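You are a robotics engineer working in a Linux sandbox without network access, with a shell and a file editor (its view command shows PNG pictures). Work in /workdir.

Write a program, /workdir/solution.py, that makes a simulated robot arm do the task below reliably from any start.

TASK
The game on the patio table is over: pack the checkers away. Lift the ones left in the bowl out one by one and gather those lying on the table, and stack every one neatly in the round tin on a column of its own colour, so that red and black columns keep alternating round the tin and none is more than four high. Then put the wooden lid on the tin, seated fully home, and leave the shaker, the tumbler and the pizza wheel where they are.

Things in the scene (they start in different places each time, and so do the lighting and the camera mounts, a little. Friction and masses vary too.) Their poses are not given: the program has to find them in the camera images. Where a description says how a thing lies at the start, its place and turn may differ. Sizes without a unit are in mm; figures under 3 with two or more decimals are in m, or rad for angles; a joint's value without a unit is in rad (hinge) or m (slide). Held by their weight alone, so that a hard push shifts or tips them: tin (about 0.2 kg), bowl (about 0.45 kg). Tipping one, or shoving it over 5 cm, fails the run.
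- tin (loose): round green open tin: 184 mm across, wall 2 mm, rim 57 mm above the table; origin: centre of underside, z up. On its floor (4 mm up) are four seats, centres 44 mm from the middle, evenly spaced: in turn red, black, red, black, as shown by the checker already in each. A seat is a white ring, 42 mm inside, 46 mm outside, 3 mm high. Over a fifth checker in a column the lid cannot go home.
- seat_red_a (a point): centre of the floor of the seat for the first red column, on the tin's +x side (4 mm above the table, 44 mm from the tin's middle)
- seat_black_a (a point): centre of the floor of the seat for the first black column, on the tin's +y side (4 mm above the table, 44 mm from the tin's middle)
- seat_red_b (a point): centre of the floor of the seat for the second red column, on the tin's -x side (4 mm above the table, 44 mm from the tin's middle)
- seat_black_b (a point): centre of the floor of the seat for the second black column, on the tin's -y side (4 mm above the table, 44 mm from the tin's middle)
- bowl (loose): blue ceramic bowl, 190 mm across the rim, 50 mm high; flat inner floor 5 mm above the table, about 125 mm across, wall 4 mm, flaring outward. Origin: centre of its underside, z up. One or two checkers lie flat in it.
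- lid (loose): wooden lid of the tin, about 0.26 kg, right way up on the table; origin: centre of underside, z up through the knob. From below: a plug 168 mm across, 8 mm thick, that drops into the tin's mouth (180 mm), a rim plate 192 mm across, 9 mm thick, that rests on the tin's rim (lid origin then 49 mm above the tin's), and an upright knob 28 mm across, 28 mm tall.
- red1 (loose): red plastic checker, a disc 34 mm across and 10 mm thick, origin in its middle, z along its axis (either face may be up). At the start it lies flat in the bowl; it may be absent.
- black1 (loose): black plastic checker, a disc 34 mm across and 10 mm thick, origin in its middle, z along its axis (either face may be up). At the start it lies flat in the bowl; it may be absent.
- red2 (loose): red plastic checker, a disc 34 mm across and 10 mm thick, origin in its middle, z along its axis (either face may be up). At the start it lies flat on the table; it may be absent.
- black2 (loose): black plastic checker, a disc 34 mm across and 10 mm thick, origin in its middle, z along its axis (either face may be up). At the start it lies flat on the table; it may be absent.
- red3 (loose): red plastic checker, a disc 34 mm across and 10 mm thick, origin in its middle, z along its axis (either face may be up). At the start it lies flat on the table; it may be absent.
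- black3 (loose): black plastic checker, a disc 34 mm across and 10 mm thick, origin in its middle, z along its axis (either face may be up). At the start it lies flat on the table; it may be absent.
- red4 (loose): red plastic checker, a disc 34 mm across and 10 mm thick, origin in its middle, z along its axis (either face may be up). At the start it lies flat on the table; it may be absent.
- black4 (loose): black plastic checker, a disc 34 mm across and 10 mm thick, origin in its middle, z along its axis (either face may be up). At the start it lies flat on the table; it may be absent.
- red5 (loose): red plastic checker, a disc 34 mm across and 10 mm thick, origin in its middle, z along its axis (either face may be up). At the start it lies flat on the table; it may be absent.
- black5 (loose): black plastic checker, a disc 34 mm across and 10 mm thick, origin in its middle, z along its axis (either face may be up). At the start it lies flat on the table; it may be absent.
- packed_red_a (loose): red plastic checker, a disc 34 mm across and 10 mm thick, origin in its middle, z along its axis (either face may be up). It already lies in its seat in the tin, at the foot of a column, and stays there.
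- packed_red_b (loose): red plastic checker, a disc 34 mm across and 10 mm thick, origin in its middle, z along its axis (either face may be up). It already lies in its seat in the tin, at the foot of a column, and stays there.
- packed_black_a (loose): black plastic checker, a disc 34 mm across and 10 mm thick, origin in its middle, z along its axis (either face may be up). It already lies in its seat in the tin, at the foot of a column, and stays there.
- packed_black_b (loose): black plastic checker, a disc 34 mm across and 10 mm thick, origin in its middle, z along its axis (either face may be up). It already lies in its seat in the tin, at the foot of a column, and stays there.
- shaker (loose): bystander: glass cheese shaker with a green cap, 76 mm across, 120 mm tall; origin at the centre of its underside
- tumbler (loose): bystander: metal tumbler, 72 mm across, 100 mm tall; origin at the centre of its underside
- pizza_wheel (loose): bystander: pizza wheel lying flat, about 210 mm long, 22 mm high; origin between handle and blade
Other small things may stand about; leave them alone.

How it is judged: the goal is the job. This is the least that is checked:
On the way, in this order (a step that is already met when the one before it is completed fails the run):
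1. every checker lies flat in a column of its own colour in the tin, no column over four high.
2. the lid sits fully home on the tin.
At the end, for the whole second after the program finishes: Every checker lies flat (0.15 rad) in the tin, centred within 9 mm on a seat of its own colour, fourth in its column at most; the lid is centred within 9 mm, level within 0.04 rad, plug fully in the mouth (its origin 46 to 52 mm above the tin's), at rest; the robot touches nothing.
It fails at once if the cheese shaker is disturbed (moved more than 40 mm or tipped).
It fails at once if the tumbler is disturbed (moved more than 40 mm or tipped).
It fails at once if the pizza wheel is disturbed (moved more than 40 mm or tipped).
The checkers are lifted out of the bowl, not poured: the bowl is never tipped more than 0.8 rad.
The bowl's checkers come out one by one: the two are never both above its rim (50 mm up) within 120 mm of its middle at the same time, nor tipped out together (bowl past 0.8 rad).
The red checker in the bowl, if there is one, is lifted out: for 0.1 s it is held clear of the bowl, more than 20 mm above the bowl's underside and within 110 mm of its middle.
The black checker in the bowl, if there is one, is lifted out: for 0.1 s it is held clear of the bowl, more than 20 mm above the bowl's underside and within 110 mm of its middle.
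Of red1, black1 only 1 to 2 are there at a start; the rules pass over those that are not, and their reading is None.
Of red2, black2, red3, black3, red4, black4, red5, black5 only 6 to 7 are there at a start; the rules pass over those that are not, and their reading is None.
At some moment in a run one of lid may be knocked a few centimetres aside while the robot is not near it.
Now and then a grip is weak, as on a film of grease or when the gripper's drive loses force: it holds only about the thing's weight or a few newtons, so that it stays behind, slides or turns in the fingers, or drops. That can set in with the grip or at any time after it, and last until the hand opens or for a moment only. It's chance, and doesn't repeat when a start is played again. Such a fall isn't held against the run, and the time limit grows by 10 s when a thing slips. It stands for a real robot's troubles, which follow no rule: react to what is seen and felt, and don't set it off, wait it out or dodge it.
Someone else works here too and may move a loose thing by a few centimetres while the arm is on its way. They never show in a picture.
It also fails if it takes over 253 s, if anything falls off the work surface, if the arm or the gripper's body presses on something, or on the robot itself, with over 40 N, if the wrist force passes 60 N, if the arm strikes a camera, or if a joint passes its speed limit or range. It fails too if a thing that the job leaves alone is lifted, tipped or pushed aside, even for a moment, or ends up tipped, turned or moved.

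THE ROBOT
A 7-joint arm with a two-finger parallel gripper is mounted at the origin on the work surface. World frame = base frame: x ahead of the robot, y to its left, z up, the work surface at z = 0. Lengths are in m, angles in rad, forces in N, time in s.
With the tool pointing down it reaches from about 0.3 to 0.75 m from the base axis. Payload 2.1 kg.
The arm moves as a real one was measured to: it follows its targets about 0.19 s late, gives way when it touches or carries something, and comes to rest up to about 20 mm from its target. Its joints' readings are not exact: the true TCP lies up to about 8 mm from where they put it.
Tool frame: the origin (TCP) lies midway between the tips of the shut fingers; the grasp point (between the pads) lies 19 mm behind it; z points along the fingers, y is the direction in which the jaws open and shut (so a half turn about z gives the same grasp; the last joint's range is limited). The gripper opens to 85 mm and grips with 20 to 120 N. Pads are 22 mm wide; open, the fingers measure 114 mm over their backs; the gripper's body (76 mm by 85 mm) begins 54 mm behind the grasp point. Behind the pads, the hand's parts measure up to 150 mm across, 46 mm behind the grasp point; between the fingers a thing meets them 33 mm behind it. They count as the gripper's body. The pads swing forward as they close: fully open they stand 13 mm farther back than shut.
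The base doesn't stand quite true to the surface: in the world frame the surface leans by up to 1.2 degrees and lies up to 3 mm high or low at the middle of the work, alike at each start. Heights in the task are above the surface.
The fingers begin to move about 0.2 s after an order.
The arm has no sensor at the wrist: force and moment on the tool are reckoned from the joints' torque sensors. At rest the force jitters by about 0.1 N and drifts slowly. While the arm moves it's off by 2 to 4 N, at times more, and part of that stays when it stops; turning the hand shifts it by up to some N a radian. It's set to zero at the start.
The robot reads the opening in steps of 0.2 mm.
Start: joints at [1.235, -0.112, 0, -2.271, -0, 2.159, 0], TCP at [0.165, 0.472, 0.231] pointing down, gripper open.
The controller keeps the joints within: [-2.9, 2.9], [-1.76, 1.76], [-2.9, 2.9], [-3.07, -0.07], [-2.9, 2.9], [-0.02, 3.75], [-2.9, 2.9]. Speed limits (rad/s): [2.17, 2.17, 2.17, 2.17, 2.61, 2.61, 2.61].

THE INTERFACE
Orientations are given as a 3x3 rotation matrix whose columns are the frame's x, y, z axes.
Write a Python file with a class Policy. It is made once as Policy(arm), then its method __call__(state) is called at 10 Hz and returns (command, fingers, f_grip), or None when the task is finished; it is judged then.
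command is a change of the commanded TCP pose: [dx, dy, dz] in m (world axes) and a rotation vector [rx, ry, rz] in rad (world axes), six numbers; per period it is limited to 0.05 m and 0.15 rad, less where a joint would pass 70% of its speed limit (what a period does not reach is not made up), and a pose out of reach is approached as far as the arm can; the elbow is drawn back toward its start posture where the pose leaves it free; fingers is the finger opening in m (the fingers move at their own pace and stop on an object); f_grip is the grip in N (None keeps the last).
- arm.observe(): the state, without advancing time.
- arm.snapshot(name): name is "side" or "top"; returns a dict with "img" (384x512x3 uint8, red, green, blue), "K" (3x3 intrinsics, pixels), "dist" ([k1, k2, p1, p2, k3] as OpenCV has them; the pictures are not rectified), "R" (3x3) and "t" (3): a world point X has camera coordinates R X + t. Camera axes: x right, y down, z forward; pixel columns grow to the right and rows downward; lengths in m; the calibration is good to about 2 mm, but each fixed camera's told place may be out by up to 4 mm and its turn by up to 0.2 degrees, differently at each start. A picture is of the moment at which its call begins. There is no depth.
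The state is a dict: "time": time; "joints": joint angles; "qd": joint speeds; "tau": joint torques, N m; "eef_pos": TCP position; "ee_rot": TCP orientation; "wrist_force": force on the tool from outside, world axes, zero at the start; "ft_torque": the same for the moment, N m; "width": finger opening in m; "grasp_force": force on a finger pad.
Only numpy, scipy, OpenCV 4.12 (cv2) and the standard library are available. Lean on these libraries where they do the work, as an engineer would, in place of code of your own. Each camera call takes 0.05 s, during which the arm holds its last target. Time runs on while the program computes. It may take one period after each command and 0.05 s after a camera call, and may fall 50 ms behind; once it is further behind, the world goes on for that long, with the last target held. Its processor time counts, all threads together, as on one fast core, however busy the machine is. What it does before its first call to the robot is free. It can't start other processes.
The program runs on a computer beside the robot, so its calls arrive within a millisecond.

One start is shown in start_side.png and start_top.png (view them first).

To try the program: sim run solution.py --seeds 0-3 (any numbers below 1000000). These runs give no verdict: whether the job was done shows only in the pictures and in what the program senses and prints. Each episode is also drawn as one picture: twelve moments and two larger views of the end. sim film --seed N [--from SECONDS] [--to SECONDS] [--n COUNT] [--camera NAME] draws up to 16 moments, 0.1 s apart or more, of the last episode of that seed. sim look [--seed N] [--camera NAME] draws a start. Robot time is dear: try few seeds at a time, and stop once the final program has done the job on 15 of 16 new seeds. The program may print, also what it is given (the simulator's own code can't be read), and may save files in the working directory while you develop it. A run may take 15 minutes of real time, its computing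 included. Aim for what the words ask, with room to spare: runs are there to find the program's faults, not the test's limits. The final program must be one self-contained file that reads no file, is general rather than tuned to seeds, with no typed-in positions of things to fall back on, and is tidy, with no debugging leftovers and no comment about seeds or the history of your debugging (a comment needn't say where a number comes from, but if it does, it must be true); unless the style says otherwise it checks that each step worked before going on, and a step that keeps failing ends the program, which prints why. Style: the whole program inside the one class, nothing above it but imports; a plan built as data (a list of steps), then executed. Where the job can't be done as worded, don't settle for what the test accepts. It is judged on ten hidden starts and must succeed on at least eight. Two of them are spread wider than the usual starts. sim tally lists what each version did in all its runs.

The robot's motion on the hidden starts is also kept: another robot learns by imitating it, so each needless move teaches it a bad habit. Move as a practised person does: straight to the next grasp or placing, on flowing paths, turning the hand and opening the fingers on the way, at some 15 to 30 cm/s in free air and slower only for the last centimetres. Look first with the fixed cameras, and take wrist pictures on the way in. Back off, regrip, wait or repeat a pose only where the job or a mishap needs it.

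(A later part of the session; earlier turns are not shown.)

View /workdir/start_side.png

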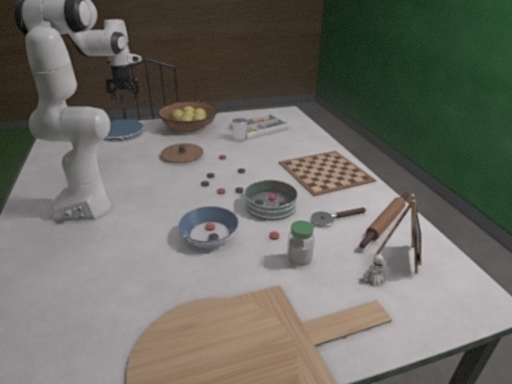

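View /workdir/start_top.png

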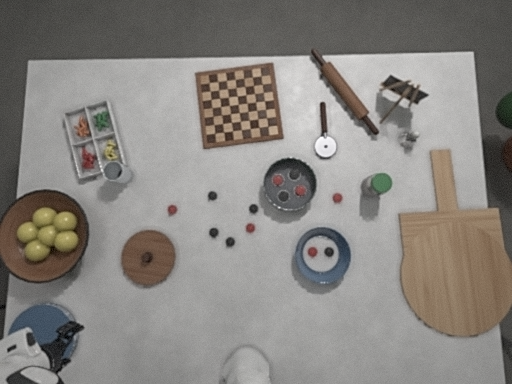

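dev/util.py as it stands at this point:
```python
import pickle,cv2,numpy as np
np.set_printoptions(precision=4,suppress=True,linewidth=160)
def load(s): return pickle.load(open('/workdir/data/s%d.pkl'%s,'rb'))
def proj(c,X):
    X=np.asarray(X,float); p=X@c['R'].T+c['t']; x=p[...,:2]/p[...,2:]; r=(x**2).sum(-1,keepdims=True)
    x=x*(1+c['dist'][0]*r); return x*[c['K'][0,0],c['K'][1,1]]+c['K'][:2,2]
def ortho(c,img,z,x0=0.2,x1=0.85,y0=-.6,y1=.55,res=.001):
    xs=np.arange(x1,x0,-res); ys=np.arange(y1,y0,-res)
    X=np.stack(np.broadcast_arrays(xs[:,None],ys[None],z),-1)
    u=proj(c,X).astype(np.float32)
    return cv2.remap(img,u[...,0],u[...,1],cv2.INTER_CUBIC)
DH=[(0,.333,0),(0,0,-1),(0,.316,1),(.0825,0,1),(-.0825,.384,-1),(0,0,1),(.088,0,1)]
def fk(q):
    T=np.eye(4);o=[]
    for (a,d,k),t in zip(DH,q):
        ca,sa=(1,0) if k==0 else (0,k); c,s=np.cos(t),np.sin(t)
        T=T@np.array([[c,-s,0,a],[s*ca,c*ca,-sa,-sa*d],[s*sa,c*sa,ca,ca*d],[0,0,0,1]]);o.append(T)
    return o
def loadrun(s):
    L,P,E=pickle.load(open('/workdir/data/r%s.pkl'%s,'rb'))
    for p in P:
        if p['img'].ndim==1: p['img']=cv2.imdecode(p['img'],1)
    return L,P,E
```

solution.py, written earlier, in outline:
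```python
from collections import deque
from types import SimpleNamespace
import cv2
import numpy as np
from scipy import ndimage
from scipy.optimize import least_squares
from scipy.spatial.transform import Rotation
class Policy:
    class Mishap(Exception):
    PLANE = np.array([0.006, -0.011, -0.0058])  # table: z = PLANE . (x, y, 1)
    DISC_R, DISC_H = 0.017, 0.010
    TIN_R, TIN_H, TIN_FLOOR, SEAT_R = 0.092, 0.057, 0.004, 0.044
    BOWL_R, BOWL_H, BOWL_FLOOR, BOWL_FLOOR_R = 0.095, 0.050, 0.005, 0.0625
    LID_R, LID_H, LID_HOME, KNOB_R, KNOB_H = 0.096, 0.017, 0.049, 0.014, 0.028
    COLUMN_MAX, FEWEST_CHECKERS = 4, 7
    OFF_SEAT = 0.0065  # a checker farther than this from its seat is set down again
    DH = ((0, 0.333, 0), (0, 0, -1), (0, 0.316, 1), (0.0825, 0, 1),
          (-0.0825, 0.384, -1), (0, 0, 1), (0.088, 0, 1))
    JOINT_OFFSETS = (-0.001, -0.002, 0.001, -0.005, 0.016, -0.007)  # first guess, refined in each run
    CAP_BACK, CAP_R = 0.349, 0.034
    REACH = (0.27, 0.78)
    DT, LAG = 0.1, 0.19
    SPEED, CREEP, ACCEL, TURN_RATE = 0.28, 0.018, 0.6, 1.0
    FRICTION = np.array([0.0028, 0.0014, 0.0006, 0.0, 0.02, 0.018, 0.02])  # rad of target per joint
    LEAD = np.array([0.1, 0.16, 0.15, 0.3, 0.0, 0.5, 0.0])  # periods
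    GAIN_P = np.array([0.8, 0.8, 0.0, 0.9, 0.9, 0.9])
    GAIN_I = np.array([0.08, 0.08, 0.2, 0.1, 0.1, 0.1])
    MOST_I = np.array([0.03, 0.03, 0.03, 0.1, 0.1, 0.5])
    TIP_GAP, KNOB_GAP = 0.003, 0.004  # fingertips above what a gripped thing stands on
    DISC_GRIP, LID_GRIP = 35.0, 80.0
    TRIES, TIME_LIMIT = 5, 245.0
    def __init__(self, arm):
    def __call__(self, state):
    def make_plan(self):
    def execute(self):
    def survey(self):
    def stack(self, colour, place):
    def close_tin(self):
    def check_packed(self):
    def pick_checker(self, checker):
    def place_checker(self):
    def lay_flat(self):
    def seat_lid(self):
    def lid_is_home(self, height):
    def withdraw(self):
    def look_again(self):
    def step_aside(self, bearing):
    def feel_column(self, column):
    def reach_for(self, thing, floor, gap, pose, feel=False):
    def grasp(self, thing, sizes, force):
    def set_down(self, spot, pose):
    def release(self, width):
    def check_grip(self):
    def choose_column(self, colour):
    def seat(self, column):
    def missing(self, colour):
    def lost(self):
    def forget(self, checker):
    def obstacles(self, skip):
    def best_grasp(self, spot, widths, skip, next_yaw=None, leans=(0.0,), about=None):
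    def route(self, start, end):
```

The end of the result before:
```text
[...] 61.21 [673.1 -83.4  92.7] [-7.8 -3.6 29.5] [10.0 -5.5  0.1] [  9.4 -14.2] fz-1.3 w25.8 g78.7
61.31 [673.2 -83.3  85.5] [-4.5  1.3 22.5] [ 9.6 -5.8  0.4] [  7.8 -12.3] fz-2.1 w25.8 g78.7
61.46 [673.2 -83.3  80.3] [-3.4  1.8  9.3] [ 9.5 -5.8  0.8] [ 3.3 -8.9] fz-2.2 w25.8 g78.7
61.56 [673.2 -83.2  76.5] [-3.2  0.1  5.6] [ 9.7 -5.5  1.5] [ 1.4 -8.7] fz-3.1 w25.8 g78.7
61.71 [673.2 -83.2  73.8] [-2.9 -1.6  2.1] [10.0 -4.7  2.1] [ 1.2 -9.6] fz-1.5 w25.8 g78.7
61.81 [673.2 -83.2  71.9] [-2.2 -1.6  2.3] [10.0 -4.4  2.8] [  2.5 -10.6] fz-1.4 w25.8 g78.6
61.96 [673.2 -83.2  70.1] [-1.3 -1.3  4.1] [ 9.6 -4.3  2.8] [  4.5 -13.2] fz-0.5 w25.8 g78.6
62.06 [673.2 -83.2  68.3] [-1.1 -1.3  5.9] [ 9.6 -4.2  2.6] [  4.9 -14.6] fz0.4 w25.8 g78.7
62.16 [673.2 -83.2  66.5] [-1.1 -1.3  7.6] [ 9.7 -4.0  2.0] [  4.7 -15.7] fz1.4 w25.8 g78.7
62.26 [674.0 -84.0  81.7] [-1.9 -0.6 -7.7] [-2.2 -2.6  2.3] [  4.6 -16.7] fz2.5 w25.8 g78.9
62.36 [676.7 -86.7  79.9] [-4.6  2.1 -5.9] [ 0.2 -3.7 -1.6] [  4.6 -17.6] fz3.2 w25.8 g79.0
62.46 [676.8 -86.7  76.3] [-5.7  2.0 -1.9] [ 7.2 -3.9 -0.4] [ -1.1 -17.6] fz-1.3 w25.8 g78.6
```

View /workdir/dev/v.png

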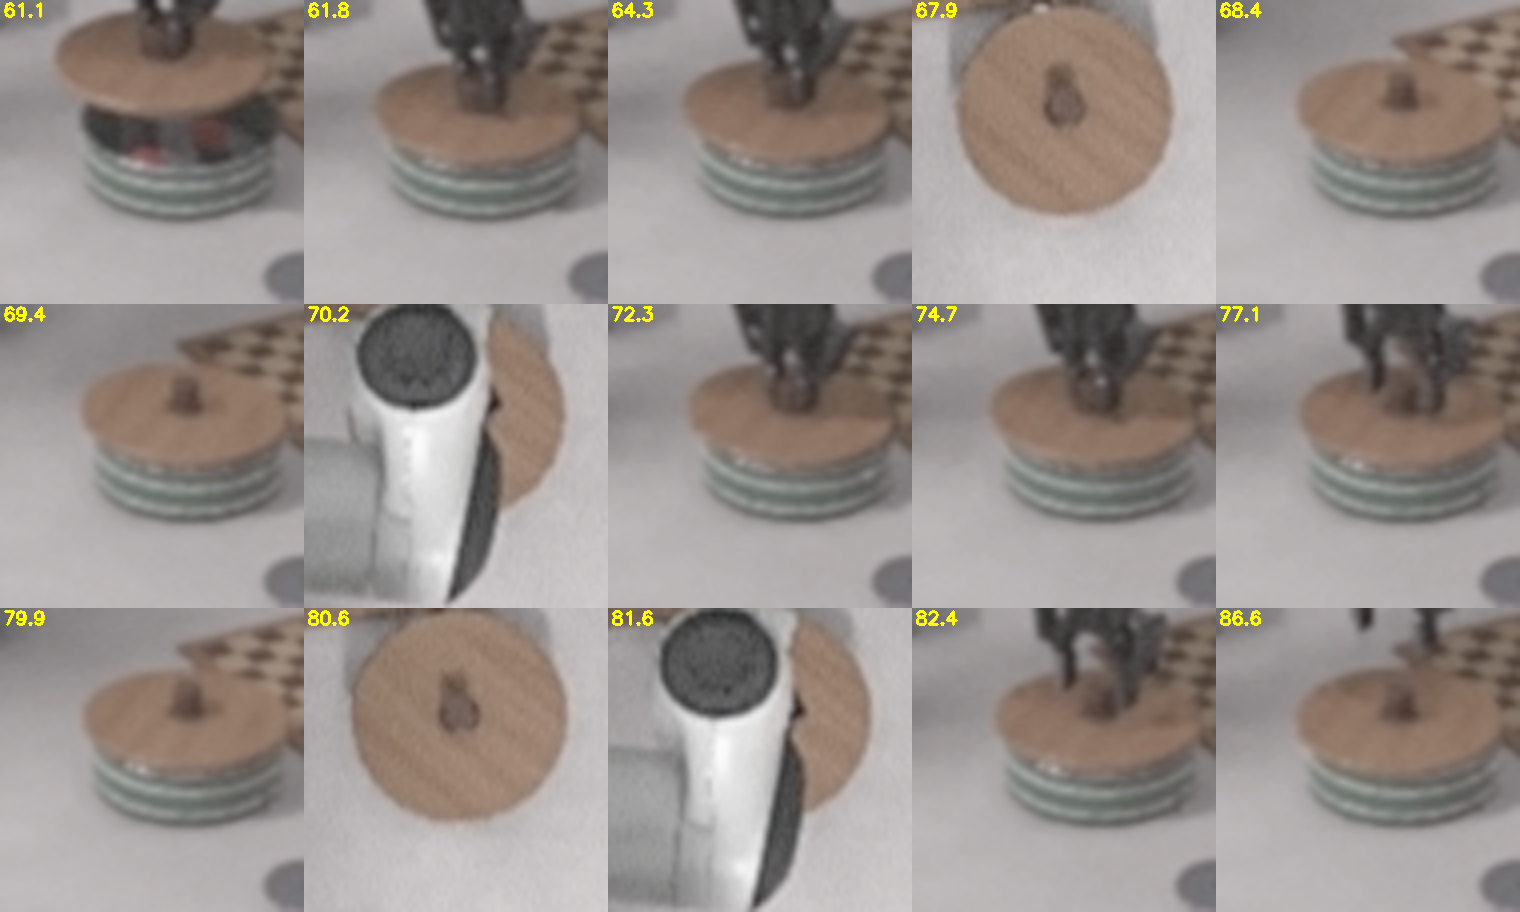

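```bash
cd /workdir/dev; cat > lv.py <<'E'
import sys; sys.path.insert(0,'/workdir')
from util import *
from solution import Policy
from types import SimpleNamespace as N
p=Policy(None);o=[]
for a in sys.argv[1:]:
    r,n,t=a.split(':');P=[d for d in loadrun(r)[1][2:] if d['name']==n];d=min(P,key=lambda d:abs(d['state']['time']-float(t)));pic=N(**d);c=np.r_[d['tin'][:2],0]
    u=p.project(pic,p.world(c+[0,0,.045]))[0];Z=7
    im=cv2.resize(cv2.getRectSubPix(pic.img,(67,67),tuple(u)),None,fx=Z,fy=Z,interpolation=cv2.INTER_CUBIC);im=(np.clip(im/200,0,1)**.8*255).astype('uint8')
    for h,R in((0,.092),(.066,.096),(.094,.014)) if float(t)>5 else ((0,.092),(.057,.092)):
        for v in p.project(pic,p.world(p.hoop(c+[0,0,h],R))): cv2.circle(im,tuple(((v-u+33.5)*Z).astype(int)),1,(255,255,0),-1)
    if n=='top' and float(t)>5: s,q=p.fit_circle(pic,c+[0,0,.066],.095,'brown',.012);print(a,(s-c)*1e3,q)
    cv2.putText(im,a,(3,16),0,.6,(255,255,0),2);o.append(im)
cv2.imwrite('v.png',np.vstack([np.hstack(o[i:i+4]) for i in range(0,len(o),4)])[...,::-1])
E
python3 lv.py 4:side:1 4:side:62 4:side:68.4 4:side:99 4:top:1 4:top:67.9 4:top:80.6 5:side:99 3:side:1 3:side:99 2:side:1 2:side:99
```

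View /workdir/dev/v.png

```text
4:top:67.9 [ 7.5403 -1.34   66.    ] 0.75
4:top:80.6 [ 8.3009 -3.4535 66.    ] 0.7708333333333334
```

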